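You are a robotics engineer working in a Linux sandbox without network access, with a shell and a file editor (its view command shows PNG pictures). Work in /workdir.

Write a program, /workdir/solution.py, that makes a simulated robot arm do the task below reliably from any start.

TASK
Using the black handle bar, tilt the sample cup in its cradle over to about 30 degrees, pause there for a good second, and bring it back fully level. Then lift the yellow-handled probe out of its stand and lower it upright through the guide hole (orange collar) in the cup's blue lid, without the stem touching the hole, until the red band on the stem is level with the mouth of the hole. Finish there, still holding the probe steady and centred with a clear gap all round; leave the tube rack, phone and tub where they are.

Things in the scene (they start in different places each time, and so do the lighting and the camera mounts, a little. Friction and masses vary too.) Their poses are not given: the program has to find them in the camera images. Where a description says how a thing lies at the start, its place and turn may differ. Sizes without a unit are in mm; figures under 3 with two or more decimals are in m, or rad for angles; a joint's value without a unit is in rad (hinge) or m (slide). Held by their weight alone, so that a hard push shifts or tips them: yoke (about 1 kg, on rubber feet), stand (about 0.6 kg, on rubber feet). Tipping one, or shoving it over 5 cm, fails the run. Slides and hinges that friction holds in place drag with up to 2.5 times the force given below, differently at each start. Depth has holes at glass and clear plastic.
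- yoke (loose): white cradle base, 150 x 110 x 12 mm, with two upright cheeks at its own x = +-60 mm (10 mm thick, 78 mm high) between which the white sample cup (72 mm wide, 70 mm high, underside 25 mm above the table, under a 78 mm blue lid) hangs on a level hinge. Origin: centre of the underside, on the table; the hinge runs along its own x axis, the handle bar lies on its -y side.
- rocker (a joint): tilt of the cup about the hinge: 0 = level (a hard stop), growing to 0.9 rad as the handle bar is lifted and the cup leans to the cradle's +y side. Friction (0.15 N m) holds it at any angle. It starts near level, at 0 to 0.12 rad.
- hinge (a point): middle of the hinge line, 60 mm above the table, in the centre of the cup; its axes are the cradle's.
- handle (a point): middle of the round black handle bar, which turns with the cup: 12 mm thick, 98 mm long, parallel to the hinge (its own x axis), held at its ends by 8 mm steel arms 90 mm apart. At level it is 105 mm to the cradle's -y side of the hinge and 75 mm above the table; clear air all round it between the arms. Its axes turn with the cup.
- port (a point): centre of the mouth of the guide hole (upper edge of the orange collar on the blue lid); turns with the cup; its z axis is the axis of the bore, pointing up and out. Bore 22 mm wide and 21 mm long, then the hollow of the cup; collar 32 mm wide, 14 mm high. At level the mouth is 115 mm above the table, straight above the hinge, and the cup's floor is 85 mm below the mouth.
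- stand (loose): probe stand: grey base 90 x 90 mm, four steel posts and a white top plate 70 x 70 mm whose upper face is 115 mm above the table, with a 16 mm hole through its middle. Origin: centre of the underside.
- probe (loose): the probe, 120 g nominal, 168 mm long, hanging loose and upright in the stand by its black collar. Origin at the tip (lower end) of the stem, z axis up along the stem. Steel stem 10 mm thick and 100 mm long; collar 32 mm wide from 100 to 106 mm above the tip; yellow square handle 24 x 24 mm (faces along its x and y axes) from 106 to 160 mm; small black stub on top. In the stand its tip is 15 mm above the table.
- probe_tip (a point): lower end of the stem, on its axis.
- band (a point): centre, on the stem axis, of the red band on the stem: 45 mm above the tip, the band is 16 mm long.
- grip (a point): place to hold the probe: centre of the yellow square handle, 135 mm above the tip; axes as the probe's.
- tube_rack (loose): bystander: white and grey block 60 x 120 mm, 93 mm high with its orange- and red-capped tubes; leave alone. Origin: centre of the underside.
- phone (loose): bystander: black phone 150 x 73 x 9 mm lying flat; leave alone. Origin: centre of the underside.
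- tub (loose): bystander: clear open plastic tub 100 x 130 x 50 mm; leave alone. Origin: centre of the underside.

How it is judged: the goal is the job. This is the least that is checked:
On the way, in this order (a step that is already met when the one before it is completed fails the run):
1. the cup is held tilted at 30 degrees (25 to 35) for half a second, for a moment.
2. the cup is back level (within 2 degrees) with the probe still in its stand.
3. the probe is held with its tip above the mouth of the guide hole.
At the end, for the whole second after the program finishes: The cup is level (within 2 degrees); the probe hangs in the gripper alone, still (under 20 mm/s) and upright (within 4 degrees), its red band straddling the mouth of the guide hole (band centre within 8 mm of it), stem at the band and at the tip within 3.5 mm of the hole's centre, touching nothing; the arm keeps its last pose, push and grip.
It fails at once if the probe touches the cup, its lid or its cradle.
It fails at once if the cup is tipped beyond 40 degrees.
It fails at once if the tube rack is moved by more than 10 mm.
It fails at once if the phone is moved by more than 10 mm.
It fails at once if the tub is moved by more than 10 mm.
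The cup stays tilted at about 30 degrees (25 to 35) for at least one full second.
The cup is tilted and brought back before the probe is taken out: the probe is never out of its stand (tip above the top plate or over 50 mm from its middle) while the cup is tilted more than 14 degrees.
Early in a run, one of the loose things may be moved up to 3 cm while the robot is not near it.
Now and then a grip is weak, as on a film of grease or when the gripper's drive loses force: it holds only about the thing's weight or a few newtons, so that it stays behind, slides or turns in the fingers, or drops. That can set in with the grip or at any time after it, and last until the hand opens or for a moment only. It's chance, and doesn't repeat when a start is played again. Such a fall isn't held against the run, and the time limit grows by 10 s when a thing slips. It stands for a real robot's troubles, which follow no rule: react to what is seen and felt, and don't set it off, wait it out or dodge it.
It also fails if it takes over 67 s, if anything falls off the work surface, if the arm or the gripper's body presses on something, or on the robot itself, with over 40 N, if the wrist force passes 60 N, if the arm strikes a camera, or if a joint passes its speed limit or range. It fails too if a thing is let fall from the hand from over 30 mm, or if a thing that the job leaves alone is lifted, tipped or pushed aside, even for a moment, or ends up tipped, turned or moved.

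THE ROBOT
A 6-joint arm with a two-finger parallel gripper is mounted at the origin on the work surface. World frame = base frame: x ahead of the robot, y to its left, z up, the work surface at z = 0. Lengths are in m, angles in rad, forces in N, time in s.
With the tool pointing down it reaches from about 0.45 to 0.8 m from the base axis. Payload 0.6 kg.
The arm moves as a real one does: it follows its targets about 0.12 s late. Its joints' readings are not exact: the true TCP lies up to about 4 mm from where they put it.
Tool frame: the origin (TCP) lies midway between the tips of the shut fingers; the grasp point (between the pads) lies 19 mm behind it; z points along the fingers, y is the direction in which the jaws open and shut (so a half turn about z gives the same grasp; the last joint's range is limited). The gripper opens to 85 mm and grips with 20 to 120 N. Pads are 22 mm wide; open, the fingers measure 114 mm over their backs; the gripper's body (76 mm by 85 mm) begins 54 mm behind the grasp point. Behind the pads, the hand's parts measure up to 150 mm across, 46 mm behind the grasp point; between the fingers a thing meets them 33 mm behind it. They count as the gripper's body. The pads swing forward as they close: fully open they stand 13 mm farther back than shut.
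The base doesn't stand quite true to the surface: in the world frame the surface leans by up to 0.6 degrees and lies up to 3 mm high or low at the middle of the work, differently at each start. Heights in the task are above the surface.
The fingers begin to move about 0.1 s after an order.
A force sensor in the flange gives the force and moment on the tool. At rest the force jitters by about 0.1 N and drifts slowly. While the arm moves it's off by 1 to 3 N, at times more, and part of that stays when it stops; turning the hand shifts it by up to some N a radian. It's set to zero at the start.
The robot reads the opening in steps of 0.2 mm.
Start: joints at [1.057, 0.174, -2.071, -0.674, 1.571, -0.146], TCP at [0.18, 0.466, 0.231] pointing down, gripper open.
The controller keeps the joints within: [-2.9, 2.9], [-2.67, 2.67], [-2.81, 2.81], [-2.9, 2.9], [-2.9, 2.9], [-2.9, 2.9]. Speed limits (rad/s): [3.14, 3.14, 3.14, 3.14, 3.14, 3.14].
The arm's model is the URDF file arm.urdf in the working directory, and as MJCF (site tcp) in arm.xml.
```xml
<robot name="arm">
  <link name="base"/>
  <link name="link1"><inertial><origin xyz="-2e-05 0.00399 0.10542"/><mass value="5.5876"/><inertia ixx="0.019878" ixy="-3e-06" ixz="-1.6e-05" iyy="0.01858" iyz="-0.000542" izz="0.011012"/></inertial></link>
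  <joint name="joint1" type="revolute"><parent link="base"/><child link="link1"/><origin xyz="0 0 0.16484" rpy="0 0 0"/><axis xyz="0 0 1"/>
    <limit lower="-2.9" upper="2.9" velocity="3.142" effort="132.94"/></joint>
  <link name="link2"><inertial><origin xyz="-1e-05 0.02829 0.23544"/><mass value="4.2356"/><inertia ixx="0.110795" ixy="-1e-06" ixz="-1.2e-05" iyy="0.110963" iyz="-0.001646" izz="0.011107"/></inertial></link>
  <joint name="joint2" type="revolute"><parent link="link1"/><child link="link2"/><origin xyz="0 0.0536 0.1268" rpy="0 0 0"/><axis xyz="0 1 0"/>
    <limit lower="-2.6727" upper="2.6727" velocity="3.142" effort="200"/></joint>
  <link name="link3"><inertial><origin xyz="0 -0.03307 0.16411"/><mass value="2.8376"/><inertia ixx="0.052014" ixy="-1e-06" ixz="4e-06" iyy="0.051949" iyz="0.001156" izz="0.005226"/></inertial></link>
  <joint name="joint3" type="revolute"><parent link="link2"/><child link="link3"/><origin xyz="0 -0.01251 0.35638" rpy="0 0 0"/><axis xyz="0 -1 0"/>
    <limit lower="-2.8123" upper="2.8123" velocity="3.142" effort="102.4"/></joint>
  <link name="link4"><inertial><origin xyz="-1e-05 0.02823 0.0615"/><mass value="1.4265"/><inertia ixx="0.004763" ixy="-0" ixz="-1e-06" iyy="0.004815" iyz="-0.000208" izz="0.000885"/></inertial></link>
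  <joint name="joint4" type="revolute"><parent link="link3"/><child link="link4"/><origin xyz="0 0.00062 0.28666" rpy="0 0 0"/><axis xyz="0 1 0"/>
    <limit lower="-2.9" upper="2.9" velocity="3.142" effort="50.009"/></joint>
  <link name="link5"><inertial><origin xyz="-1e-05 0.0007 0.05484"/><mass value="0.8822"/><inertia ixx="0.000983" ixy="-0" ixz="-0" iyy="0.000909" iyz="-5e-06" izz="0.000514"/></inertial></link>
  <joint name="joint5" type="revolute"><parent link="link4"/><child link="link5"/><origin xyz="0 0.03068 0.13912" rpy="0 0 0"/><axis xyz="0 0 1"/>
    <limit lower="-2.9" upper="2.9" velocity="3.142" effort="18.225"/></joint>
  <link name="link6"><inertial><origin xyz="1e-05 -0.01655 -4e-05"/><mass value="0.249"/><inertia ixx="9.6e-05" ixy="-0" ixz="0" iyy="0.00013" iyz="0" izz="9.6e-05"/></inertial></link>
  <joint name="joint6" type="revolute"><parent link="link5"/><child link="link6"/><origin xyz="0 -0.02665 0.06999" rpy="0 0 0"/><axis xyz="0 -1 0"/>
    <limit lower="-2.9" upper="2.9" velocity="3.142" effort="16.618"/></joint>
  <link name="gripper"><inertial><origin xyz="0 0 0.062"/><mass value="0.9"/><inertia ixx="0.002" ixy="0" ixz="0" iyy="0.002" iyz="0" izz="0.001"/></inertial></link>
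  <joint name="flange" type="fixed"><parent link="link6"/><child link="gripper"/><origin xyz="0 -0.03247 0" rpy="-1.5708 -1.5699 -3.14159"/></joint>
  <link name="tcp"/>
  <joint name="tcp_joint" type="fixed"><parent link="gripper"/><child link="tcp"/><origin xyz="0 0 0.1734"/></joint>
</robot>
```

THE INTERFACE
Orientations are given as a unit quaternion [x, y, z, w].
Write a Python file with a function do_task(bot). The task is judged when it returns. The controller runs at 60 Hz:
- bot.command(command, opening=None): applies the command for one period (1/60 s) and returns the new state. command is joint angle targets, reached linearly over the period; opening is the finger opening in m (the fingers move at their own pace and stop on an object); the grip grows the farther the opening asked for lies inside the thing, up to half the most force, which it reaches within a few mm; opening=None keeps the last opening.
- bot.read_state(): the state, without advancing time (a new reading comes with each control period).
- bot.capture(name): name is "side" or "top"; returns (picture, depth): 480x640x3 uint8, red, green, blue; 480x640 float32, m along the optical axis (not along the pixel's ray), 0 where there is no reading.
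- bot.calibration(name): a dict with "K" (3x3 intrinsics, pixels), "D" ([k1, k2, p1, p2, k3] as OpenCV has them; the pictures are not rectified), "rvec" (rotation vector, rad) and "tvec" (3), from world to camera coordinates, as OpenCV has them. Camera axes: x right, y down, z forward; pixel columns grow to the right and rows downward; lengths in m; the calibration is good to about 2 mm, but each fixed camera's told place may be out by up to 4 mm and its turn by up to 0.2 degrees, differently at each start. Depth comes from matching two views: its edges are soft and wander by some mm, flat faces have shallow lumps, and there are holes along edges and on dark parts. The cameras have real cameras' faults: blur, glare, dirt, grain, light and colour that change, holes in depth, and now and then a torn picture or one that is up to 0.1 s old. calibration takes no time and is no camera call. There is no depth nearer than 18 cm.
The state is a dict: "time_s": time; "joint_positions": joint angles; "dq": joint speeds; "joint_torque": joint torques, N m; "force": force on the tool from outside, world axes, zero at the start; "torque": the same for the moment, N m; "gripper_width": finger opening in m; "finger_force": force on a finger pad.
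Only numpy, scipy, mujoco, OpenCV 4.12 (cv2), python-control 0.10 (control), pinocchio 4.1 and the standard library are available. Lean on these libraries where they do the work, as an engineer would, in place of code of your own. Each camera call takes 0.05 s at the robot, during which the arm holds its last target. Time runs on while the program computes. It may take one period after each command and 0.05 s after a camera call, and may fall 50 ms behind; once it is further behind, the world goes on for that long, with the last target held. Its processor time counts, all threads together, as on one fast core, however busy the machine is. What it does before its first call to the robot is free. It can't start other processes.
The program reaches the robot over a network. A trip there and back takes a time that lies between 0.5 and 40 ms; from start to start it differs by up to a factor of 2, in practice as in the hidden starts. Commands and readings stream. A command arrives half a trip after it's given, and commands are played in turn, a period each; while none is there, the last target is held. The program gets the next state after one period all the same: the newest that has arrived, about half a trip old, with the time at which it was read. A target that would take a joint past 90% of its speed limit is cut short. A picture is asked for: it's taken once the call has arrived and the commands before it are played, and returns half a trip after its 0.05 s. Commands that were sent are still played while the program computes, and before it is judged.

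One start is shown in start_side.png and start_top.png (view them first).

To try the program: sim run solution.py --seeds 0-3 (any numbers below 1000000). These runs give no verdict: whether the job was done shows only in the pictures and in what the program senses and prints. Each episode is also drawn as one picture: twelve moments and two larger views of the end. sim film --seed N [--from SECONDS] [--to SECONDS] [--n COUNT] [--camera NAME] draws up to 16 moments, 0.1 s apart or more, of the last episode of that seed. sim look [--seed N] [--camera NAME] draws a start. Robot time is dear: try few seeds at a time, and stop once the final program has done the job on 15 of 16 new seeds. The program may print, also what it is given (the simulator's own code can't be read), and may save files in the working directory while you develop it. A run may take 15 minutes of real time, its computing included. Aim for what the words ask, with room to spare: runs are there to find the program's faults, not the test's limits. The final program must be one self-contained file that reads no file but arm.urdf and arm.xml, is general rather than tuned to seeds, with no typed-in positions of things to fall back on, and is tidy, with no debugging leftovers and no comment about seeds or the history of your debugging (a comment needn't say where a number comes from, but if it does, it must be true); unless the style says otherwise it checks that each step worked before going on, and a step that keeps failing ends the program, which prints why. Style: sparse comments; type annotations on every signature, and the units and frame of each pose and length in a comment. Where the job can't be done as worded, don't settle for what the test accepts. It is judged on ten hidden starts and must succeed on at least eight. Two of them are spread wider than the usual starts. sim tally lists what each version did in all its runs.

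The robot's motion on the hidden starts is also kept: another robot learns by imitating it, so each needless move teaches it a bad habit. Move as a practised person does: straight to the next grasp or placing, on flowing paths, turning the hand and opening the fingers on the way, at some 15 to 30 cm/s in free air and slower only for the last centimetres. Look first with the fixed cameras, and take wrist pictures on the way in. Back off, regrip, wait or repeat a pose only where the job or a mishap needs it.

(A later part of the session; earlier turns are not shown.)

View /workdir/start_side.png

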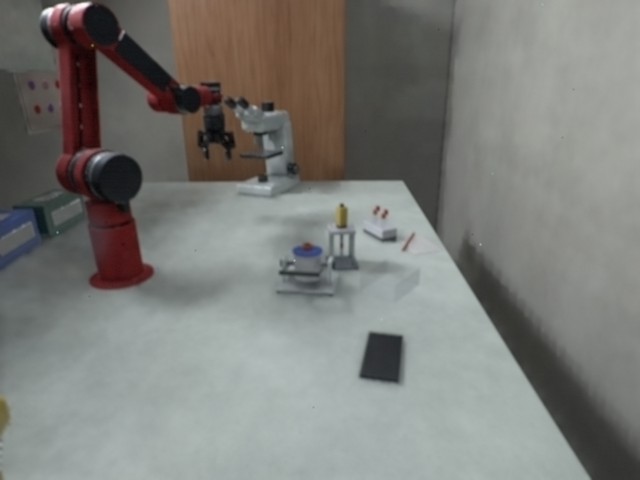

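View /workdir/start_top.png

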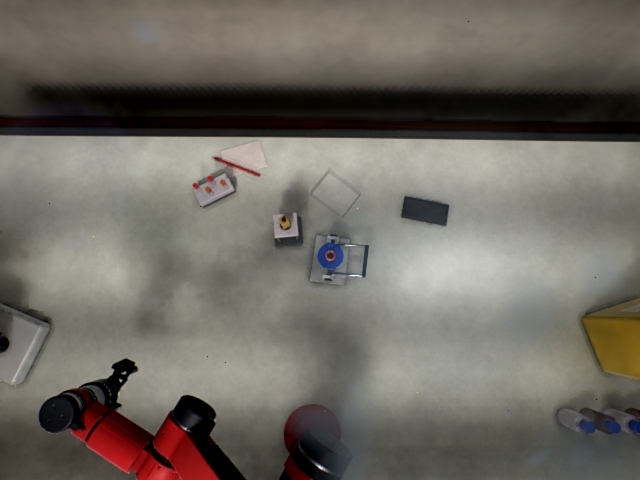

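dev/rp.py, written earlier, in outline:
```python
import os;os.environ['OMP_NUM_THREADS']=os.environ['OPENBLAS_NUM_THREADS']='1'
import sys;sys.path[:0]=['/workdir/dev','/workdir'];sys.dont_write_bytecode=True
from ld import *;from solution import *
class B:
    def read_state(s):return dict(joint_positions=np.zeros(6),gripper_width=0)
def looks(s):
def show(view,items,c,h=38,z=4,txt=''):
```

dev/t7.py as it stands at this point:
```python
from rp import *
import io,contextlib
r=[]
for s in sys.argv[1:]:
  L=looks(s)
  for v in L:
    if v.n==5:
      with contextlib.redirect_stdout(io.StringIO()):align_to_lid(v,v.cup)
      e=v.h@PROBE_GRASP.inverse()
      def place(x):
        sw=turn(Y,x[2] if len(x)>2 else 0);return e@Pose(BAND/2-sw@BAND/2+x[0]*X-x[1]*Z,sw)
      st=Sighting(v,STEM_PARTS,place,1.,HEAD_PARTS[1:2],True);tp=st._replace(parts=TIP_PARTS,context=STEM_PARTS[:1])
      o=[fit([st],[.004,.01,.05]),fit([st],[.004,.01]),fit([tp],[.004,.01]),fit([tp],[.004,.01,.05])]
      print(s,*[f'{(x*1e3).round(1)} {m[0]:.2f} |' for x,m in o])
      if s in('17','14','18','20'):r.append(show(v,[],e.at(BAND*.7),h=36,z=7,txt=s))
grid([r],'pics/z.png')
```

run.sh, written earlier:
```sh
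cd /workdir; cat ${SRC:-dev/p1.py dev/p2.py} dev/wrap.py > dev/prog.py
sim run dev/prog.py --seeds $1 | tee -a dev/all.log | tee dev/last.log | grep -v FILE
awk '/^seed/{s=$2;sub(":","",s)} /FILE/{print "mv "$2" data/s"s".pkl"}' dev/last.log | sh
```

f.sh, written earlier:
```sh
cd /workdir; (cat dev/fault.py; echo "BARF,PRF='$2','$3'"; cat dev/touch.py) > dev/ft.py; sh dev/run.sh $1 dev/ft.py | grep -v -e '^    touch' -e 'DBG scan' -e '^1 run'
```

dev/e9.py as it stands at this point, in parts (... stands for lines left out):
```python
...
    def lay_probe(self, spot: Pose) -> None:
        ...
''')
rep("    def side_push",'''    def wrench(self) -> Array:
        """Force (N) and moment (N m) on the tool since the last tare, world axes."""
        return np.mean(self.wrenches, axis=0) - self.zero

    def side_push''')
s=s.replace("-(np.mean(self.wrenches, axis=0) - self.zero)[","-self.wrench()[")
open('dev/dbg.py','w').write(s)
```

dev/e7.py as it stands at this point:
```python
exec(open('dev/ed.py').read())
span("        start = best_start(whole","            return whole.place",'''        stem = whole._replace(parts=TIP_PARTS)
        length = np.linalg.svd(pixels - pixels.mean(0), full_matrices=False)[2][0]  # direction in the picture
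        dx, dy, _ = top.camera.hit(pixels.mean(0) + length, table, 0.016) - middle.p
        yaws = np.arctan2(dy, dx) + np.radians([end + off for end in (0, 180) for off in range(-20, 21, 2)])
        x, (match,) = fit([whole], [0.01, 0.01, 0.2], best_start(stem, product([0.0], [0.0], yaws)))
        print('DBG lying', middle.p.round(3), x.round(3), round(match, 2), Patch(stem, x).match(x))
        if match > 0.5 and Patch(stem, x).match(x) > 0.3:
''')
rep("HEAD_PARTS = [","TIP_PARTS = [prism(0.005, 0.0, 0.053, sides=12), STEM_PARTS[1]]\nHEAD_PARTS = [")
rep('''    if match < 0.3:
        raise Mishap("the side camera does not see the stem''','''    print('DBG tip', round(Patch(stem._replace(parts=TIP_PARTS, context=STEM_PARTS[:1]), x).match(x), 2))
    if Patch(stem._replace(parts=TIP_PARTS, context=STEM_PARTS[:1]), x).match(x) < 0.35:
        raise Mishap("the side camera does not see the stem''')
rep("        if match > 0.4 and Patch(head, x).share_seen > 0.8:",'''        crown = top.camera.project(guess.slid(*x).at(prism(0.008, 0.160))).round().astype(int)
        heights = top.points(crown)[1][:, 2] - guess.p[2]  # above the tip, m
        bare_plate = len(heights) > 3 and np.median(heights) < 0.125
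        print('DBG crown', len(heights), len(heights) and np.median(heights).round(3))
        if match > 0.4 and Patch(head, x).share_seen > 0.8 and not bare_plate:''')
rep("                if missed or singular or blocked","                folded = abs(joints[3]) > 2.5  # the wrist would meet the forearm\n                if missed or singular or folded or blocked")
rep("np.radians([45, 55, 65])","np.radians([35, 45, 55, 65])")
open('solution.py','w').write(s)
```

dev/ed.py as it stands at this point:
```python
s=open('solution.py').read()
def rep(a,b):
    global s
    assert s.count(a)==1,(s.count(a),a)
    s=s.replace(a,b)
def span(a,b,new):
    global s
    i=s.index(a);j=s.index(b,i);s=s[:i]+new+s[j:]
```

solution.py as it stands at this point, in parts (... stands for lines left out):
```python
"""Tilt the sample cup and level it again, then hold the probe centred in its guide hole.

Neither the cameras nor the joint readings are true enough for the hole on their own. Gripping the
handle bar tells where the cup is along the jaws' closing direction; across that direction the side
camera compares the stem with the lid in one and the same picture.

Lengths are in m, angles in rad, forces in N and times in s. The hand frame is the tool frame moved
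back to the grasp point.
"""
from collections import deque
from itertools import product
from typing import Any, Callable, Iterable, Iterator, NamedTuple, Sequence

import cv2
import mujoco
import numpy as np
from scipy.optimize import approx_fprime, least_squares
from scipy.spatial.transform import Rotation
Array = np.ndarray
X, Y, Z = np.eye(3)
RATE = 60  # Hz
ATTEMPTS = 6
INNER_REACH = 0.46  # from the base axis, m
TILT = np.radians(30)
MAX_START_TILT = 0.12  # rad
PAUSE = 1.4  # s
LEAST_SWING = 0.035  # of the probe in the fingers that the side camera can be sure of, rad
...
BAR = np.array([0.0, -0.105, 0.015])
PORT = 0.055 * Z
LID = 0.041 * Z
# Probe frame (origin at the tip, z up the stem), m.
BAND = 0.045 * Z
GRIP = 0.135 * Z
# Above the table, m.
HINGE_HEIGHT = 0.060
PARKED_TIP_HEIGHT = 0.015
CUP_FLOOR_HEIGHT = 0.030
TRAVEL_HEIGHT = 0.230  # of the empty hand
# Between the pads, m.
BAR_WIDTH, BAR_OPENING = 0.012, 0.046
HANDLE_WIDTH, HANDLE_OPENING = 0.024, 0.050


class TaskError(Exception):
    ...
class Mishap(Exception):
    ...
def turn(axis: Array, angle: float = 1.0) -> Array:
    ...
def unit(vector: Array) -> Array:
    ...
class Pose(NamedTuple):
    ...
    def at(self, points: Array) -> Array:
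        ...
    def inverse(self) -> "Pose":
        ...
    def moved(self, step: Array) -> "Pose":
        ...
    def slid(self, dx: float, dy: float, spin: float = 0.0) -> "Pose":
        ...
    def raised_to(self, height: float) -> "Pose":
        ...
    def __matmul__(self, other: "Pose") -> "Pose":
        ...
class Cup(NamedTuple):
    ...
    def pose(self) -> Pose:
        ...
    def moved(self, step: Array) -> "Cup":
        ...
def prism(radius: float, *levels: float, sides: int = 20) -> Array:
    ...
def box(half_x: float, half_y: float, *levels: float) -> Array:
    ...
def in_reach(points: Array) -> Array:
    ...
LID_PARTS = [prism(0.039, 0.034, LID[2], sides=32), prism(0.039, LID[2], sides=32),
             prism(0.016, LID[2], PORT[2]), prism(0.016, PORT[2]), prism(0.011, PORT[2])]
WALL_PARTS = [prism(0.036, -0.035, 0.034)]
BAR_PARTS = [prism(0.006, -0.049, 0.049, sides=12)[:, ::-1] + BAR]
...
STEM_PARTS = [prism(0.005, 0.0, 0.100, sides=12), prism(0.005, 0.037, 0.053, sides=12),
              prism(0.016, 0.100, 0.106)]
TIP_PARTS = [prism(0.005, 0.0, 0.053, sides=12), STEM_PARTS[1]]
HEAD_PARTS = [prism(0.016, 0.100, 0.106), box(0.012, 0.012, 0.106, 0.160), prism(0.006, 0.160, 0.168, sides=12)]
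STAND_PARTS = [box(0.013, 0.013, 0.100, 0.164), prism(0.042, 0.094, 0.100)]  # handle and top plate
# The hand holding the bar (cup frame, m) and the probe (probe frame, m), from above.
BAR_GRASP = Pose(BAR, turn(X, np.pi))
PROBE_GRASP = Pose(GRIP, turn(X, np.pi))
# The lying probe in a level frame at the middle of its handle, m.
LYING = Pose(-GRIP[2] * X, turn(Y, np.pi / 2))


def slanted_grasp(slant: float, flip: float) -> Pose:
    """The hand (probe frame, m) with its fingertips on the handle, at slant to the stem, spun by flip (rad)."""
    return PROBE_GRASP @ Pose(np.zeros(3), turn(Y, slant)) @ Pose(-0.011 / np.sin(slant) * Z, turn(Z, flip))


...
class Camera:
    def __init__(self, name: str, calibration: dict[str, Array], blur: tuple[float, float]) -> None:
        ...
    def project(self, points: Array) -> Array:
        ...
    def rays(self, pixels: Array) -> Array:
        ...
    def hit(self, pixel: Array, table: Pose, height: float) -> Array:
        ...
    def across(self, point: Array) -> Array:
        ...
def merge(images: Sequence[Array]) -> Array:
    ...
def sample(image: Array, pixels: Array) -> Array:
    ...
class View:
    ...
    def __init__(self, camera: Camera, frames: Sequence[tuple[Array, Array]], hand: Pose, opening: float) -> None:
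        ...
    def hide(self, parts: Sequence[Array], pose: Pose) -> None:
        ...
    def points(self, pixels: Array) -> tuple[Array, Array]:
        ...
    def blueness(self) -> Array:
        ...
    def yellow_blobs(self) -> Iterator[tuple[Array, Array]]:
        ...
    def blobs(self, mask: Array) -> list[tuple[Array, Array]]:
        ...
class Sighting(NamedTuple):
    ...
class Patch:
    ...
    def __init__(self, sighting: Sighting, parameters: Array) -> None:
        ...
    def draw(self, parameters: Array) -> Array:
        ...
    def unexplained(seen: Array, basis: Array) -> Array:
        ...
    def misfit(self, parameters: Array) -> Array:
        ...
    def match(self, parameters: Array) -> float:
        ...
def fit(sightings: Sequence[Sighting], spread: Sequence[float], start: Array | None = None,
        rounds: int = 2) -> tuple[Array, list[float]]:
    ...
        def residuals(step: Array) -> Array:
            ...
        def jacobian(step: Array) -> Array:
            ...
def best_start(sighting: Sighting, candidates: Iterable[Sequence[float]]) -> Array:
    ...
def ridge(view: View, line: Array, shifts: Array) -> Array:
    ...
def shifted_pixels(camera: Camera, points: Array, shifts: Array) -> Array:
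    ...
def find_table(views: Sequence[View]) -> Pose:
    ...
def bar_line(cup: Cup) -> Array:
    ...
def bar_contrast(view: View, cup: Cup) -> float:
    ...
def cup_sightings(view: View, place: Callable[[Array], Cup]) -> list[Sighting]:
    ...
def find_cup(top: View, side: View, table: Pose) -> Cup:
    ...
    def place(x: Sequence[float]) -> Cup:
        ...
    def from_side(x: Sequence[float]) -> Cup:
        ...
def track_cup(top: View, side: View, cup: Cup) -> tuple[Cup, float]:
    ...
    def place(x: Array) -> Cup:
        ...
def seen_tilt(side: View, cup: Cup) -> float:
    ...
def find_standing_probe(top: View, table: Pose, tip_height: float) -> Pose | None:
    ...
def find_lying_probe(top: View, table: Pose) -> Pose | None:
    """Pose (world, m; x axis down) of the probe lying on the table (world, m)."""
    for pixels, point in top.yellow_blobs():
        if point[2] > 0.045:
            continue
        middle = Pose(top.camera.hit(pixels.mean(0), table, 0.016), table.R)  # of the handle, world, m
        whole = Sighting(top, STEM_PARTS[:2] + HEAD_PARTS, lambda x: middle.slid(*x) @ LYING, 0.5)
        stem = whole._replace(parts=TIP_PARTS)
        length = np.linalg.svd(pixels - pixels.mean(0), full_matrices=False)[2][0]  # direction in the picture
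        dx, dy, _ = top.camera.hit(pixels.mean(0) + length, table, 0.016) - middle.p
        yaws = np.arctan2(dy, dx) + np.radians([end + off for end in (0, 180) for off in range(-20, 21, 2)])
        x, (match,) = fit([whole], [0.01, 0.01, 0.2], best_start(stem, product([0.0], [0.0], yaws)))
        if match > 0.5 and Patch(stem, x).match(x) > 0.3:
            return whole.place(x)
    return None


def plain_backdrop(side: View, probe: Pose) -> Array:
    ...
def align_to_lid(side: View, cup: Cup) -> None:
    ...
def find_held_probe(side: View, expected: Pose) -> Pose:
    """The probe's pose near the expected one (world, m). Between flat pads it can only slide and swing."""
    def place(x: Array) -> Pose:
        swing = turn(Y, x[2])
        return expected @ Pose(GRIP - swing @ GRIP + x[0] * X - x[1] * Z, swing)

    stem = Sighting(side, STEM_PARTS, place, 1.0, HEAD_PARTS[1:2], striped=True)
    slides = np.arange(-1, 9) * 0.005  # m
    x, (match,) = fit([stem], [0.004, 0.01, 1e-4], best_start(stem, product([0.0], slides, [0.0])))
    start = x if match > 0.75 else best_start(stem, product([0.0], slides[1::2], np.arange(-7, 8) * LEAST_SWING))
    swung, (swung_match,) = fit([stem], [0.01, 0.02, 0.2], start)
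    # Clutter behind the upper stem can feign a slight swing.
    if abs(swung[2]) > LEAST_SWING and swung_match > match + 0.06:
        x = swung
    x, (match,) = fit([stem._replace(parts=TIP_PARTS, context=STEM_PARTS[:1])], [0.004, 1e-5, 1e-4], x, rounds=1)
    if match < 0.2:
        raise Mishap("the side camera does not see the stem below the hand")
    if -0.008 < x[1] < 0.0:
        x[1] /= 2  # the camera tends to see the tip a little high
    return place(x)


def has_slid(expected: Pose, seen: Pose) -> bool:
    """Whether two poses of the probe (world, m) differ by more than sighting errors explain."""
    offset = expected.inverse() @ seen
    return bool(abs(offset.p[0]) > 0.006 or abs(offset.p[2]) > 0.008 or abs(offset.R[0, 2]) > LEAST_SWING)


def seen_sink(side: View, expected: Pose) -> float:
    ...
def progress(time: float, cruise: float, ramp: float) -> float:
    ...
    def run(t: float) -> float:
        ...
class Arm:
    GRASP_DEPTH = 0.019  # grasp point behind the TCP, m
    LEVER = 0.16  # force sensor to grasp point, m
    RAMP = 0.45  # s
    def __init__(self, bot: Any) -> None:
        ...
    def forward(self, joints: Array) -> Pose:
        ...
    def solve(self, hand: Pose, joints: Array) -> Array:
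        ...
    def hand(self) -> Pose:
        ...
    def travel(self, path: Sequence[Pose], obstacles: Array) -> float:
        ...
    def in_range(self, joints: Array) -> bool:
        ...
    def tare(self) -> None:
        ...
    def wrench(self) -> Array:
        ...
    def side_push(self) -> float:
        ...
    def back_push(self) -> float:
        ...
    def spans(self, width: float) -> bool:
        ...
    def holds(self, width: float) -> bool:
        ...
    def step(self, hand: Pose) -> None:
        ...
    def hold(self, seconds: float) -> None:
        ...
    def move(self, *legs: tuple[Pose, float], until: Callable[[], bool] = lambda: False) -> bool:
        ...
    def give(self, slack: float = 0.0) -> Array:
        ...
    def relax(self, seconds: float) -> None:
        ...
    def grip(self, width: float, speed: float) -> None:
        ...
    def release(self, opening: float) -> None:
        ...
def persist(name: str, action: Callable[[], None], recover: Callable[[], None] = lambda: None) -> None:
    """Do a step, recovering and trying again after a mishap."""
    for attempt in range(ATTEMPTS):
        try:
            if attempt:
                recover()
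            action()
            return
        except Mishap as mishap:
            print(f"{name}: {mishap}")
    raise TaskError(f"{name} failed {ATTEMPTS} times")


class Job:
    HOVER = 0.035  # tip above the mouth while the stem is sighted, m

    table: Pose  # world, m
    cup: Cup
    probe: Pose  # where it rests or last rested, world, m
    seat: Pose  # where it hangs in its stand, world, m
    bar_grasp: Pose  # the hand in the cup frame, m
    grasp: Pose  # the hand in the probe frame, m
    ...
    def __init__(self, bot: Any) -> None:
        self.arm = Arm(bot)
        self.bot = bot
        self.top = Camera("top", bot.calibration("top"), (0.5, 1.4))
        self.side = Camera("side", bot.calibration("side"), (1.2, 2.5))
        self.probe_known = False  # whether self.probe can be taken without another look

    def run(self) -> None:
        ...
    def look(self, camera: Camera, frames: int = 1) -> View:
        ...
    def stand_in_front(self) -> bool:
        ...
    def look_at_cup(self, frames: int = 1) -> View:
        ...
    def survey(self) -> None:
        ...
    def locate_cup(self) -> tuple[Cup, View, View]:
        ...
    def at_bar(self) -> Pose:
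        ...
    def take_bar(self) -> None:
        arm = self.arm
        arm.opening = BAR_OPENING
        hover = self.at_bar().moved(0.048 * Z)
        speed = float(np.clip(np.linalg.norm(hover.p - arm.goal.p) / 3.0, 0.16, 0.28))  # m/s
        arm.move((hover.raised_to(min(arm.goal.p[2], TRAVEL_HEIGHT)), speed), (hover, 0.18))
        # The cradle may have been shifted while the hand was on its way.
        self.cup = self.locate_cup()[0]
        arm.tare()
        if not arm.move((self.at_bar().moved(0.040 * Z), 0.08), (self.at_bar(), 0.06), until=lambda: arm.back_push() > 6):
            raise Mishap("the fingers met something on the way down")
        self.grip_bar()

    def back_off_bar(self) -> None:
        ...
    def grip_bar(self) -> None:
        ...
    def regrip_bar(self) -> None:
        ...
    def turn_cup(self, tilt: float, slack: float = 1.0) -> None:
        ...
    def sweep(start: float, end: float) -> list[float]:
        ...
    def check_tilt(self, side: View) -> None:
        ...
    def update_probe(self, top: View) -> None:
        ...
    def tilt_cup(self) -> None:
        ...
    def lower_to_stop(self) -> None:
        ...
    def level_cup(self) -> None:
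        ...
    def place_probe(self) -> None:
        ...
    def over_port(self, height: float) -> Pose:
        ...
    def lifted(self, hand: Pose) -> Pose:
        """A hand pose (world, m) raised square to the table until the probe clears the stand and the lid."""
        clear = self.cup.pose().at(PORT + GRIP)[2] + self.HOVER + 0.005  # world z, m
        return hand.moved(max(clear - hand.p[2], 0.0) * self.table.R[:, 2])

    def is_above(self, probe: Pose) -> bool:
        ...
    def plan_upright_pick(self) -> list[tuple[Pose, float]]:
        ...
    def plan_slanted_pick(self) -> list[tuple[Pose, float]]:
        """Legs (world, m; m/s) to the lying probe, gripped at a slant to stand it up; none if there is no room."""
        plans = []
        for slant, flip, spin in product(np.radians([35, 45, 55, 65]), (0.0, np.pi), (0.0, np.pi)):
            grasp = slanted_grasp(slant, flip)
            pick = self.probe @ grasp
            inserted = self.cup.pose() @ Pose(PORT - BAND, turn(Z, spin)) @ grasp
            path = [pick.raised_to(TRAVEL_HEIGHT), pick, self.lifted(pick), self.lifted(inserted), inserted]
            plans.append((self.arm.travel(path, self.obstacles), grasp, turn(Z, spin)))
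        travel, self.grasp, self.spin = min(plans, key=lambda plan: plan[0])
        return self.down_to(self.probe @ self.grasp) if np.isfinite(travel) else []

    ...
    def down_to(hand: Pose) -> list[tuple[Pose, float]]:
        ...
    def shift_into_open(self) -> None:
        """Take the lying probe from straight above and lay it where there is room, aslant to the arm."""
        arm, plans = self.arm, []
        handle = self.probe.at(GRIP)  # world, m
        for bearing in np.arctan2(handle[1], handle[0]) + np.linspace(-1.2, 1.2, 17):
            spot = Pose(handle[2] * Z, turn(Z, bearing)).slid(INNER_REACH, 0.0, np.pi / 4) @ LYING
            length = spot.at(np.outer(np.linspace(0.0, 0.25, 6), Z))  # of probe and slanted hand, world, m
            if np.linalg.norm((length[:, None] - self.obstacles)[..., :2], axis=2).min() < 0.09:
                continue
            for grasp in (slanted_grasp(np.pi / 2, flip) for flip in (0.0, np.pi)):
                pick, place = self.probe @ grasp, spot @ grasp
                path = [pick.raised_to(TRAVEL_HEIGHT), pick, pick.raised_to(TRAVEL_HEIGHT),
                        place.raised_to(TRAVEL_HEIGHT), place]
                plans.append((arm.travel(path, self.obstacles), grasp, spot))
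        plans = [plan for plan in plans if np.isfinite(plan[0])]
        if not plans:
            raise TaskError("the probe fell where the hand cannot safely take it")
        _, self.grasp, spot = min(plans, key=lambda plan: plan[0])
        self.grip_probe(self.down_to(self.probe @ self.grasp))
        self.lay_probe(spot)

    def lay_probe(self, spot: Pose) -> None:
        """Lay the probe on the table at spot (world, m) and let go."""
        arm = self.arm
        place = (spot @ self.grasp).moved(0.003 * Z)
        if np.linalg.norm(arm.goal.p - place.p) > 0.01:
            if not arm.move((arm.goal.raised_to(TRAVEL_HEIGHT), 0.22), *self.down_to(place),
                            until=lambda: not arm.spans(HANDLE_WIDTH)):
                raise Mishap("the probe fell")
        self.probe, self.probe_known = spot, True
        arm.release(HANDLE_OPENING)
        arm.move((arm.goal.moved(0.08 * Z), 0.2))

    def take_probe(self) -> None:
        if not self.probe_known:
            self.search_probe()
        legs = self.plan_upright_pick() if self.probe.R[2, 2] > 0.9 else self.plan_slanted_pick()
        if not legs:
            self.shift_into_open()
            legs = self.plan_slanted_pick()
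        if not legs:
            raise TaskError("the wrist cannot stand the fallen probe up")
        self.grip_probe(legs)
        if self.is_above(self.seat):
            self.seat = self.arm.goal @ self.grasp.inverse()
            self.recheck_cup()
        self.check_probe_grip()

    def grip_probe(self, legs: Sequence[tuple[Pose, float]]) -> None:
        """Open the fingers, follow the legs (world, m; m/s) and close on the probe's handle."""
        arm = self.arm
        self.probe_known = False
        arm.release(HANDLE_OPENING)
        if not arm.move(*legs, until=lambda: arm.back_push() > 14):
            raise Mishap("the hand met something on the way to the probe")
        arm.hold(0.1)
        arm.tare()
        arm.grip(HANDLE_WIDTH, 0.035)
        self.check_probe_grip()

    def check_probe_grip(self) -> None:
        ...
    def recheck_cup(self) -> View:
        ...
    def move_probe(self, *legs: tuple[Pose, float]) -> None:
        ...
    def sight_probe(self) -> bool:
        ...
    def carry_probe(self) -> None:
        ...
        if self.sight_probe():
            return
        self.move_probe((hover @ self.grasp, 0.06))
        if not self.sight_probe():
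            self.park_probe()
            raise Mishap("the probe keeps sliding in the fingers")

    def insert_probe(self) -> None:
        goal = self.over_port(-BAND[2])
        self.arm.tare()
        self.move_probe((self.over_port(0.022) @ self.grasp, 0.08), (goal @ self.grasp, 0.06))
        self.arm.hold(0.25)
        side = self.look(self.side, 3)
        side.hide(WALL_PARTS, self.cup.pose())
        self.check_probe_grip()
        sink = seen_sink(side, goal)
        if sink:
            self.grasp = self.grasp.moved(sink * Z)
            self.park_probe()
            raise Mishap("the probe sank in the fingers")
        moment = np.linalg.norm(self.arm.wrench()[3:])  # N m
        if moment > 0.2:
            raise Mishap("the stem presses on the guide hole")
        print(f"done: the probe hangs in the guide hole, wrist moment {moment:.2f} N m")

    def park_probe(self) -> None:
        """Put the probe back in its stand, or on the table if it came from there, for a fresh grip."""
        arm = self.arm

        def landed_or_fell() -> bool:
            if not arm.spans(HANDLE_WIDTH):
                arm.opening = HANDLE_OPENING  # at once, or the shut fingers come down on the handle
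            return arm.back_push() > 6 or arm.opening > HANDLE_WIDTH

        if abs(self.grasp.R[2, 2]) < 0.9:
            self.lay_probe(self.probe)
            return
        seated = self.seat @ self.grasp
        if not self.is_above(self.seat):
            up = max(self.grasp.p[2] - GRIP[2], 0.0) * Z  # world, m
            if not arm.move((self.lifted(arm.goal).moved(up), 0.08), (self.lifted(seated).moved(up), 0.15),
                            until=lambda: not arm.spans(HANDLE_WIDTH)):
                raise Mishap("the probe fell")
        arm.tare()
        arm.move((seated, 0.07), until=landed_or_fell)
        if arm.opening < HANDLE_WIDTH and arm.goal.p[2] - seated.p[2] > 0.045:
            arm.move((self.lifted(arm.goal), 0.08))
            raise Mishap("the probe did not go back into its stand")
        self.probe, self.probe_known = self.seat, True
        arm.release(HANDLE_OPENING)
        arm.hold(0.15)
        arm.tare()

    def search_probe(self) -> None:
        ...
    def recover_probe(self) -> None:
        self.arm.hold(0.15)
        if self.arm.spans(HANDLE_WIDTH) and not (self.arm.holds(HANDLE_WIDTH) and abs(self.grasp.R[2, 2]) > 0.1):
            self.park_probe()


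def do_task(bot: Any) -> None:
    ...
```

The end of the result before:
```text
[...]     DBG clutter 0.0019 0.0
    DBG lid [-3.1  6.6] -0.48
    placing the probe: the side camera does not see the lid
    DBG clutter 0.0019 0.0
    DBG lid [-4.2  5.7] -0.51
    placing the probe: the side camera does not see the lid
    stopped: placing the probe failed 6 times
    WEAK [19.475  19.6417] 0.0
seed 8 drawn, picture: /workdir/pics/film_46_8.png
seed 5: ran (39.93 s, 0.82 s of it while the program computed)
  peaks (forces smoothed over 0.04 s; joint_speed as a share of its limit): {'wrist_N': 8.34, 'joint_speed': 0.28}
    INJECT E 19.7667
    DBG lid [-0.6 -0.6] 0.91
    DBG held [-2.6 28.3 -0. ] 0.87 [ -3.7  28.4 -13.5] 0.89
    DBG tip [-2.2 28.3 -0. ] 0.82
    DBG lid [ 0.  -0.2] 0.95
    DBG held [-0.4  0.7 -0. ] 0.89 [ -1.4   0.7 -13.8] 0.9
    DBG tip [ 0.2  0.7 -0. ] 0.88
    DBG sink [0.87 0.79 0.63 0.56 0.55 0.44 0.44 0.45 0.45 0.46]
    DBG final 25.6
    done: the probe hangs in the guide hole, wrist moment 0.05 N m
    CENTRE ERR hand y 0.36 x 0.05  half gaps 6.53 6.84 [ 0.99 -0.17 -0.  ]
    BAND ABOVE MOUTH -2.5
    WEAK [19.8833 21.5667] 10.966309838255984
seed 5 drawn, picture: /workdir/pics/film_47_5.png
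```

```bash
cd /workdir; cat > dev/t7.py <<'E'
from rp import *
L=[v for v in looks(8) if v.camera.name=='side' and v.t>38][:4]
grid([[show(v,[(LID_PARTS[2:3],v.cup.pose())],v.cup.pose().at(PORT+.07*Z),h=45,z=6) for v in L]],'pics/z.png')
E
python dev/t7.py
```

View /workdir/pics/z.png

View /workdir/pics/film_46_8.png

```text
Traceback (most recent call last):
  File "/workdir/dev/t7.py", line 3, in <module>
    grid([[show(v,[(LID_PARTS[2:3],v.cup.pose())],v.cup.pose().at(PORT+.07*Z),h=45,z=6) for v in L]],'pics/z.png')
    ~~~~^^^^^^^^^^^^^^^^^^^^^^^^^^^^^^^^^^^^^^^^^^^^^^^^^^^^^^^^^^^^^^^^^^^^^^^^^^^^^^^^^^^^^^^^^^^^^^^^^^^^^^^^^^
  File "/workdir/dev/rp.py", line 26, in grid
    n=max(map(len,rows));cv2.imwrite(f,np.vstack([np.hstack(r+[r[0]*0]*(n-len(r))) for r in rows]))
                                                               ~^^^
IndexError: list index out of range
```

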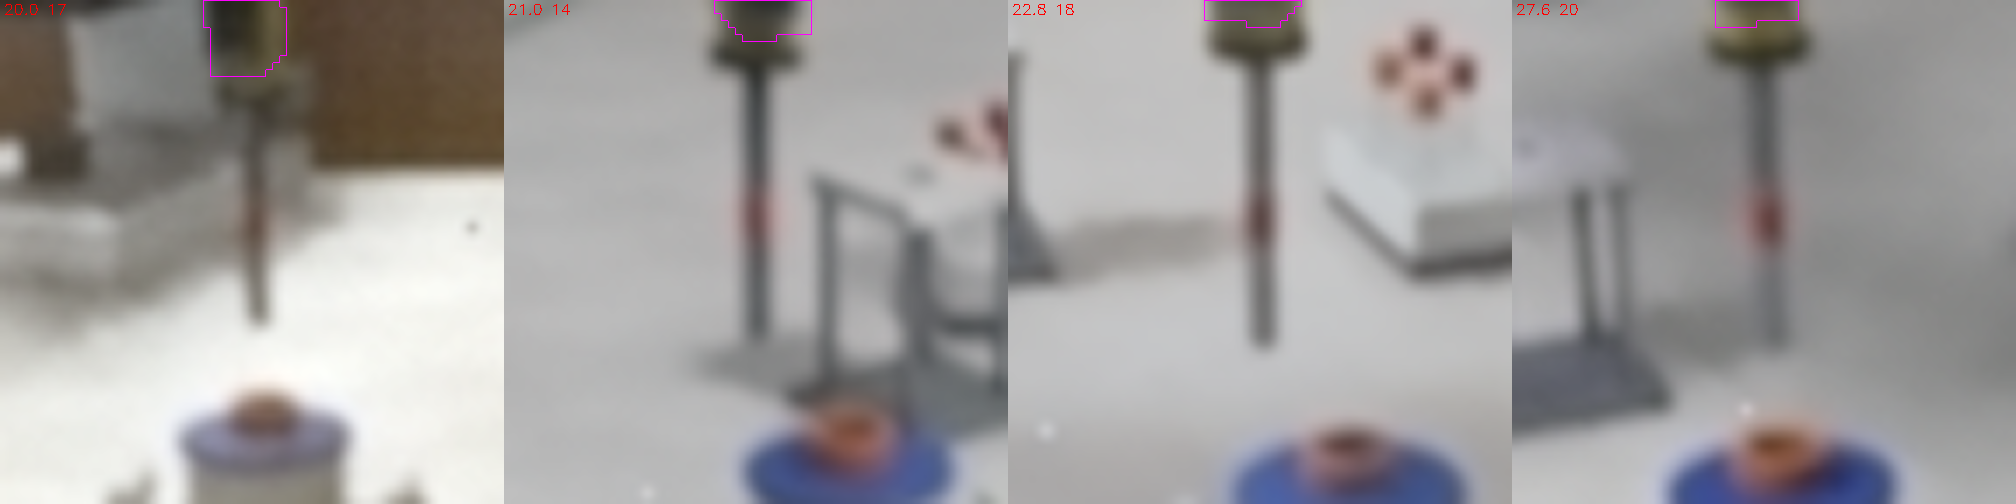

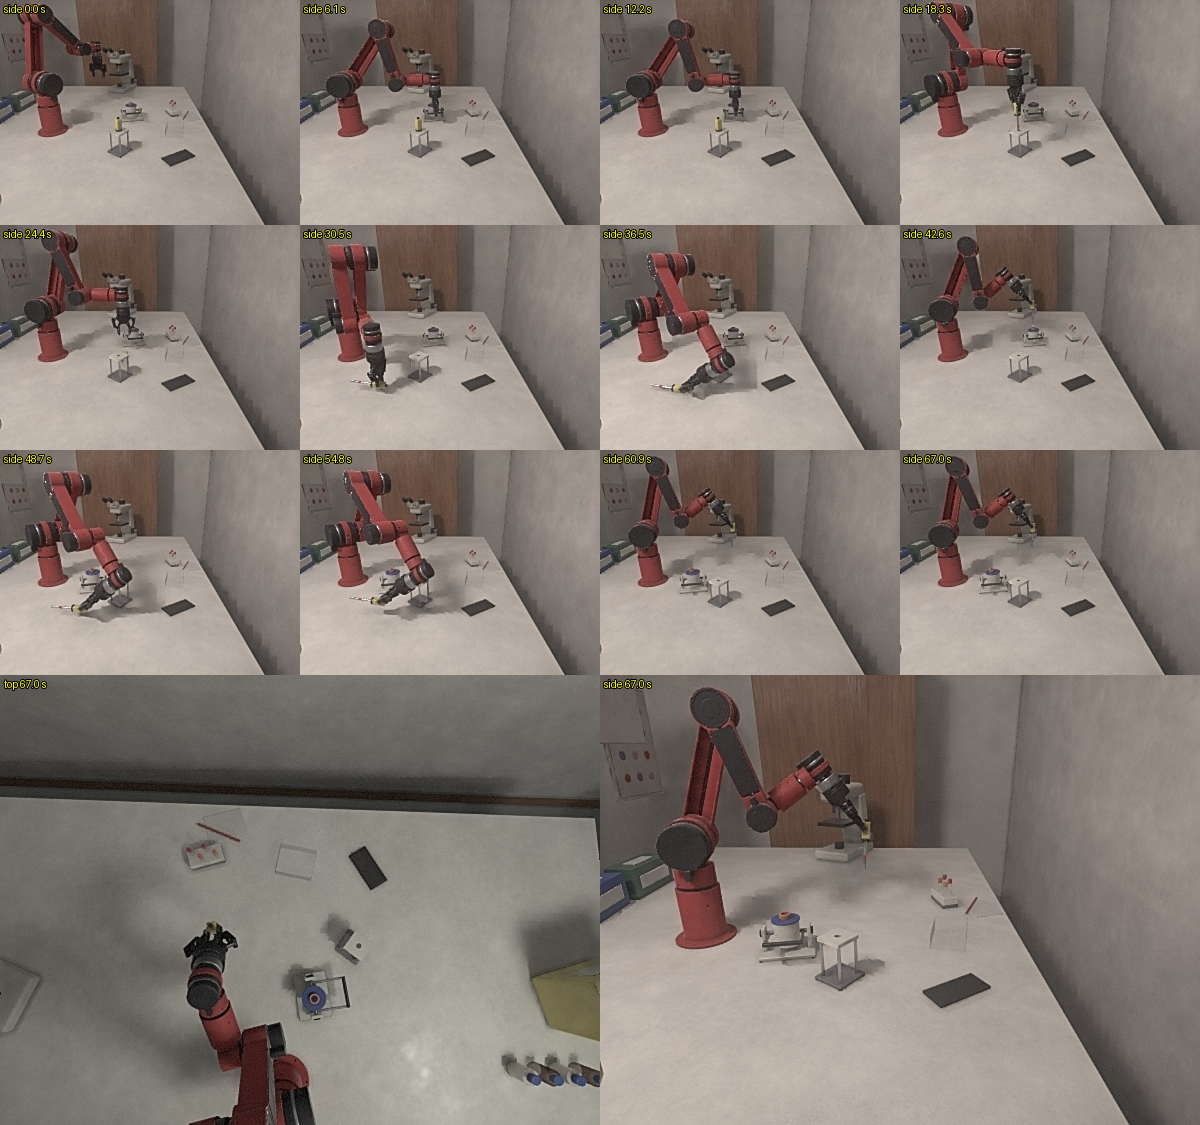

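```bash
cd /workdir; sed -i "s#open('solution.py')#open('dev/dbg.py')#" dev/ed.py; cat > dev/e10.py <<'E'
exec(open('dev/ed.py').read())
rep('''            if not arm.move((arm.goal.raised_to(TRAVEL_HEIGHT), 0.22), *self.down_to(place),
''','''            if not arm.move((self.lifted(arm.goal), 0.15), (self.lifted(place), 0.27), *self.down_to(place)[1:],
''')
rep('''                path = [pick.raised_to(TRAVEL_HEIGHT), pick, pick.raised_to(TRAVEL_HEIGHT),
                        place.raised_to(TRAVEL_HEIGHT), place]''','''                path = [pick.raised_to(TRAVEL_HEIGHT), pick, self.lifted(pick), self.lifted(place), place]''')
rep("        clear = self.cup.pose().at(PORT + GRIP)[2] + self.HOVER","        clear = self.cup.pose().at(PORT)[2] + max(self.grasp.p[2], GRIP[2]) + self.HOVER")
rep("            up = max(self.grasp.p[2] - GRIP[2], 0.0) * Z  # world, m\n","")
s=s.replace(".moved(up)","")
rep("    grasp: Pose  # the hand in the probe frame, m","    grasp: Pose = PROBE_GRASP  # the hand in the probe frame, m")
span("    x, (match,) = fit([stem._replace","def has_slid",'''    tip = stem._replace(parts=TIP_PARTS, context=STEM_PARTS[:1])
    by_tip, (tip_match,) = fit([tip], [0.004, 1e-5, 1e-4], x, rounds=1)
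    print('DBG tip', (by_tip * 1e3).round(1), round(tip_match, 2))
    if tip_match < 0.15:
        raise Mishap("the side camera does not see the stem below the hand")
    if tip_match > match:
        x = by_tip
    x[1] = max(x[1], x[1] / 2)  # the camera tends to see the tip a little high
    return place(x)


''')
span("    def insert_probe","        moment = np.linalg",'''    def insert_probe(self) -> None:
        goal = self.over_port(-BAND[2])
        self.arm.tare()
        self.move_probe((self.over_port(0.022) @ self.grasp, 0.08), (goal @ self.grasp, 0.06))
        if self.has_sunk(goal):
            self.move_probe((goal @ self.grasp, 0.04))
            if self.has_sunk(goal):
                self.park_probe()
                raise Mishap("the probe keeps sinking in the fingers")
        print('DBG final', round(self.arm.state['time_s'], 1))
''')
rep("    def insert_probe",'''    def has_sunk(self, goal: Pose) -> bool:
        """Whether the probe hangs below goal (world, m); notes its new place in the hand."""
        self.arm.hold(0.25)
        side = self.look(self.side, 3)
        side.hide(WALL_PARTS, self.cup.pose())
        self.check_probe_grip()
        sink = seen_sink(side, goal)  # m
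        self.grasp = self.grasp.moved(sink * Z)
        return sink > 0

    def insert_probe''')
rep('''            self.seat = self.arm.goal @ self.grasp.inverse()
''','')
rep('''        arm.grip(HANDLE_WIDTH, 0.035)
''','''        arm.grip(HANDLE_WIDTH, 0.035)
        if from_stand:
            self.seat = arm.goal @ self.grasp.inverse()
''')
rep("        self.probe_known = False\n        arm.release","        from_stand = np.linalg.norm(self.probe.p - self.seat.p) < 0.01\n        self.probe_known = False\n        arm.release")
rep('''# The lying probe in a level frame at the middle of its handle, m.
LYING = Pose(-GRIP[2] * X, turn(Y, np.pi / 2))''','''# The probe lying on its collar and the end of its handle, in a level frame at the handle's middle, m.
LYING = Pose(np.zeros(3), turn(Y, np.radians(94))) @ Pose(-GRIP, np.eye(3))''')
s=s.replace("table, 0.016)","table, LYING_HEIGHT)")
rep("TRAVEL_HEIGHT = ","LYING_HEIGHT = 0.014  # of the middle of a fallen probe's handle\nTRAVEL_HEIGHT = ")
rep("-0.011 / np.sin(slant)","-0.013 / np.sin(slant)")
rep("[35, 45, 55, 65]","[39, 49, 59, 69]");rep("> 2.65","> 2.72")
rep('''        if not arm.move((self.at_bar().moved(0.040 * Z), 0.08), (self.at_bar(), 0.06), until=lambda: arm.back_push() > 6):''','''        if not arm.move((self.at_bar().moved(0.040 * Z), 0.08), (self.at_bar(), 0.06),
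                        until=lambda: arm.back_push() > 6):''')
rep('''        if self.arm.spans(HANDLE_WIDTH) and not (self.arm.holds(HANDLE_WIDTH) and abs(self.grasp.R[2, 2]) > 0.1):''','''        held_crosswise = abs(self.grasp.R[2, 2]) < 0.1
        if self.arm.spans(HANDLE_WIDTH) and (held_crosswise or not self.arm.holds(HANDLE_WIDTH)):''')
rep("Lengths are in m, angles in rad, forces in N and times in s. The hand frame is the tool frame moved\nback to the grasp point.","Lengths are in m, angles in rad, forces in N and times in s; poses are in the world frame unless a\ncomment names another. The hand frame is the tool frame moved back to the grasp point.")
open('dev/dbg.py','w').write(s)
E
python dev/e10.py;  grep -v "print('DBG" dev/dbg.py > solution.py; sh dev/f.sh 8 - C | sed -n '1,2p;/INJECT/,$p'; sh dev/f.sh 8 - - | sed -n '1,2p;/clutter/,$p'; sh dev/run.sh 22-27 dev/touch.py | grep -v -e '^    touch' -e drawn -e scan -e crown -e 'DBG probe' -e 'DBG track' -e sink
```

```text
seed 8: ran (60.94 s, 1.8 s of it while the program computed)
  peaks (forces smoothed over 0.04 s; joint_speed as a share of its limit): {'wrist_N': 8.11, 'joint_speed': 0.62}
    INJECT C 18.925
    placing the probe: the grip on the probe gave way
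    placing the probe: the probe fell
    DBG track [-0.1  0.4 -0. ] [0.     0.0004] [0.97 0.93 0.98 0.76]
    DBG probe [ 0.4364 -0.2116  0.016 ] -3.0 0.66
    DBG crown 9 0.1
    DBG lying [0.439 0.006 0.015] [-1.000e-03  1.000e-03  1.562e+00] 0.9 0.8187099206547829
    DBG plans [inf, inf, inf, inf, inf, inf, inf, inf, inf, inf, inf, inf, inf, inf, inf, inf]
    DBG grip 26.9 None [ 0.  -0.1  0. ] -0.3 0.02256 60
    DBG plans [np.float64(14.4), inf, inf, np.float64(19.1), inf, inf, inf, np.float64(18.3), inf, inf, inf, inf, inf, inf, inf, inf]
    DBG grip 37.6 None [ 0. -0. -0.] -0.3 0.02256 60
    DBG clutter 0.002 0.0
    DBG lid [ 0.4 -1. ] 0.93
    DBG held [ 1.5 -9.8  0. ] 0.85 [ 1.2 -9.8 -5.7] 0.85
    DBG tip [ 2.  -9.8 -0. ] 0.53
    DBG sink [0.32 0.61 0.84 0.55 0.41 0.63 0.61 0.4  0.57 0.67]
    DBG sink [0.87 0.64 0.45 0.57 0.54 0.39 0.39 0.44 0.58 0.7 ]
    DBG final 45.8
    done: the probe hangs in the guide hole, wrist moment 0.01 N m
    CENTRE ERR hand y -1.11 x -0.80  half gaps 6.53 6.81 [0.76 0.18 0.63]
    BAND ABOVE MOUTH 2.4
    WEAK [19.5417 19.7083] 0.0
seed 8 drawn, picture: /workdir/pics/film_48_8.png
seed 8: ran (38.28 s, 0.8 s of it while the program computed)
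  peaks (forces smoothed over 0.04 s; joint_speed as a share of its limit): {'wrist_N': 8.65, 'joint_speed': 0.31}
    DBG clutter 0.002 0.0
    DBG lid [ 0.8 -1.7] 0.93
    DBG held [0.3 1.1 0. ] 0.62 [ -0.7   1.6 -14.2] 0.64
    DBG tip [1.4 1.1 0. ] 0.86
    DBG sink [0.9  0.85 0.8  0.75 0.63 0.5  0.5  0.57 0.64 0.7 ]
    DBG final 23.7
    done: the probe hangs in the guide hole, wrist moment 0.01 N m
    CENTRE ERR hand y 0.30 x -0.35  half gaps 6.48 6.51 [ 0.97  0.23 -0.  ]
    BAND ABOVE MOUTH 0.1
seed 8 drawn, picture: /workdir/pics/film_49_8.png
seed 22: ran (36.93 s, 0.72 s of it while the program computed)
  peaks (forces smoothed over 0.04 s; joint_speed as a share of its limit): {'wrist_N': 6.89, 'joint_speed': 0.24}
  printed:
    DBG cup [ 0.545 -0.067  0.06 ] yaw 7.0 tilt 0.046 [-0.0006  0.0007] [0.95 0.92 0.96 0.62]
    DBG grip 7.7 -0.0041600000000000005 [ 0.  -4.8  0. ] -2.2 0.00992 58
    DBG seen tilt 0.524 0.52 [0.26 0.31 0.31 0.31 0.27 0.2  0.13] 0.313
    DBG stop -0.001 4.2 1.5
    DBG seen tilt 0.0 0.0 [0.22 0.18 0.12 0.05] 0.222
    DBG shift [-0.5  4.2 -0.1] -2.1 2.5
    DBG grip 17.2 None [-0.   0.1  0. ] 0.7 0.023360000000000002 59
    DBG clutter 0.0545 0.01
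    DBG lid [-0.5 -1.3] 0.97
    DBG held [-1.  -2.8  0. ] 0.98 [-0.9 -2.8  1.7] 0.98
    DBG tip [-1.1 -2.8  0. ] 0.98
    DBG final 22.6
    done: the probe hangs in the guide hole, wrist moment 0.01 N m
    CENTRE ERR hand y 0.05 x -0.79  half gaps 6.46 6.53 [ 0.99  0.13 -0.  ]
    BAND ABOVE MOUTH -1.8
seed 23: ran (36.66 s, 0.62 s of it while the program computed)
  peaks (forces smoothed over 0.04 s; joint_speed as a share of its limit): {'wrist_N': 8.45, 'joint_speed': 0.25}
  printed:
    DBG cup [0.603 0.186 0.06 ] yaw 342.0 tilt 0.041 [-0.0061  0.0032] [0.96 0.92 0.93 0.67]
    DBG grip 7.9 -0.014560000000000002 [  0.  -13.6  -0. ] 5.3 0.01008 58
    DBG seen tilt 0.524 0.49 [ 0.31  0.28  0.22  0.16  0.09  0.02 -0.05] 0.313
    DBG stop -0.013 4.4 1.5
    DBG seen tilt 0.0 0.0 [ 0.14  0.1   0.04 -0.01] 0.137
    DBG shift [ 1.9  5.8 -0.1] -1.0 3.0
    DBG grip 16.9 None [0.  0.1 0. ] 0.4 0.023840000000000004 58
    DBG clutter 0.0 0.0
    DBG lid [-0.1 -3.1] 0.94
    DBG held [ 0.9  0.3 -0. ] 0.85 [ 0.8  0.3 -1.2] 0.85
    DBG tip [ 0.5  0.3 -0. ] 0.97
    DBG final 22.1
    done: the probe hangs in the guide hole, wrist moment 0.02 N m
    CENTRE ERR hand y 0.08 x 0.95  half gaps 6.49 6.57 [ 0.95 -0.31  0.  ]
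    BAND ABOVE MOUTH -0.7
seed 24: ran (37.71 s, 0.82 s of it while the program computed)
  peaks (forces smoothed over 0.04 s; joint_speed as a share of its limit): {'wrist_N': 6.95, 'joint_speed': 0.3}
  printed:
    DBG cup [ 0.459 -0.116  0.057] yaw 0.0 tilt 0.002 [ 0.0004 -0.0062] [0.96 0.87 0.96 0.56]
    DBG grip 7.9 0.00336 [ 0.   3.4 -0. ] -0.3 0.01008 58
    DBG seen tilt 0.524 0.55 [-0.08 -0.03  0.04  0.12  0.19  0.23  0.26] 0.256
    DBG stop -0.009 5.0 2.5
    DBG seen tilt 0.0 0.02 [0.16 0.19 0.2  0.19] 0.203
    DBG shift [ 0.  -3.5 -0. ] 2.1 -1.0
    DBG grip 17.9 None [0. 0. 0.] 0.1 0.023360000000000002 59
    DBG clutter 0.0 0.0
    DBG lid [-0.5  0.4] 0.93
    DBG held [-1.2 -2.6 -0. ] 0.98 [-1.3 -2.6 -1.5] 0.98
    DBG tip [-1.2 -2.6 -0. ] 0.98
    DBG final 23.4
    done: the probe hangs in the guide hole, wrist moment 0.02 N m
    CENTRE ERR hand y -0.33 x 0.20  half gaps 6.49 6.54 [1.   0.   0.01]
    BAND ABOVE MOUTH -1.8
seed 25: ran (37.28 s, 0.68 s of it while the program computed)
  peaks (forces smoothed over 0.04 s; joint_speed as a share of its limit): {'wrist_N': 7.31, 'joint_speed': 0.25}
  printed:
    DBG cup [0.572 0.038 0.06 ] yaw 354.0 tilt 0.09 [0.0063 0.0045] [0.94 0.93 0.95 0.75]
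    DBG grip 7.6 -0.002320000000000001 [ 0.  -2.8  0. ] -2.2 0.01008 58
    DBG seen tilt 0.524 0.51 [0.23 0.28 0.3  0.28 0.25 0.2  0.15] 0.297
    DBG stop -0.011 4.0 1.5
    DBG seen tilt 0.0 0.0 [0.27 0.23 0.18 0.12] 0.272
    DBG shift [ 0.2  2.4 -0. ] -0.0 2.7
    DBG grip 17.0 None [-0. -0. -0.] -0.0 0.02432 57
    DBG clutter 0.0 0.0
    DBG lid [-0.5 -1.2] 0.94
    DBG held [-0.9 -1.4 -0. ] 0.96 [-0.9 -1.4 -0. ] 0.96
    DBG tip [-1.  -1.4 -0. ] 0.98
    DBG final 22.9
    done: the probe hangs in the guide hole, wrist moment 0.01 N m
    CENTRE ERR hand y 0.03 x 0.89  half gaps 6.50 6.54 [ 0.99 -0.1  -0.01]
    BAND ABOVE MOUTH -1.3
seed 26: ran (40.57 s, 0.73 s of it while the program computed)
  peaks (forces smoothed over 0.04 s; joint_speed as a share of its limit): {'wrist_N': 7.55, 'joint_speed': 0.26}
  printed:
    DBG cup [0.526 0.206 0.058] yaw 9.0 tilt 0.056 [ 0.0007 -0.0006] [0.98 0.93 0.94 0.74]
    DBG grip 7.6 -0.00272 [ 0.  -3.1  0. ] -2.3 0.00992 58
    DBG seen tilt 0.524 0.51 [0.22 0.27 0.29 0.28 0.24 0.19 0.11] 0.285
    DBG stop -0.012 4.7 1.5
    DBG seen tilt 0.0 0.0 [0.2  0.18 0.14 0.08] 0.201
    DBG shift [-0.5  3.3 -0. ] -0.2 2.5
    DBG grip 17.3 None [-0. -0. -0.] 0.1 0.023360000000000002 59
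    placing the probe: no firm grip on the probe
    DBG grip 20.1 None [-0.  0.  0.] 0.1 0.023360000000000002 59
    DBG clutter 1e-04 0.0
    placing the probe: the grip on the probe gave way
    DBG clutter 1e-04 0.0
    DBG lid [ 1.4 -2.5] 0.96
    DBG held [-2.1  0.9  0. ] 0.89 [ 0.2  0.9 22.1] 0.91
    DBG tip [-2.   0.9  0. ] 0.92
    DBG final 26.7
    done: the probe hangs in the guide hole, wrist moment 0.03 N m
    CENTRE ERR hand y 0.26 x 0.84  half gaps 6.48 6.26 [ 0.99  0.16 -0.  ]
    BAND ABOVE MOUTH -4.0
    WEAK [17.4917 21.9083] 5.6902303621172905
seed 27: ran (39.07 s, 0.77 s of it while the program computed)
  peaks (forces smoothed over 0.04 s; joint_speed as a share of its limit): {'wrist_N': 6.77, 'joint_speed': 0.25}
  printed:
    DBG cup [ 0.547 -0.108  0.06 ] yaw 352.0 tilt 0.118 [-0.005  -0.0001] [0.94 0.94 0.94 0.7 ]
    DBG grip 7.8 -0.0052000000000000015 [-0.  -5.9  0. ] -3.0 0.01008 58
    DBG seen tilt 0.524 0.5 [0.33 0.37 0.36 0.31 0.24 0.16 0.08] 0.367
    DBG stop -0.016 4.1 1.5
    DBG seen tilt 0.0 0.0 [ 0.13  0.07  0.   -0.05] 0.131
    DBG shift [0.8 6.  0. ] -2.5 5.3
    DBG grip 18.1 None [-0.   0.1  0. ] 0.5 0.023360000000000002 59
    DBG clutter 0.0618 0.05
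    DBG lid [-0.4 -0.5] 0.93
    DBG held [-2.7 -2.8  0. ] 0.97 [-2.7 -2.8  0. ] 0.97
    DBG tip [-2.8 -2.8  0. ] 0.98
    DBG final 24.7
    done: the probe hangs in the guide hole, wrist moment 0.03 N m
    CENTRE ERR hand y -0.16 x 0.61  half gaps 6.48 6.51 [ 0.99 -0.14  0.01]
    BAND ABOVE MOUTH -1.0
6 run
```

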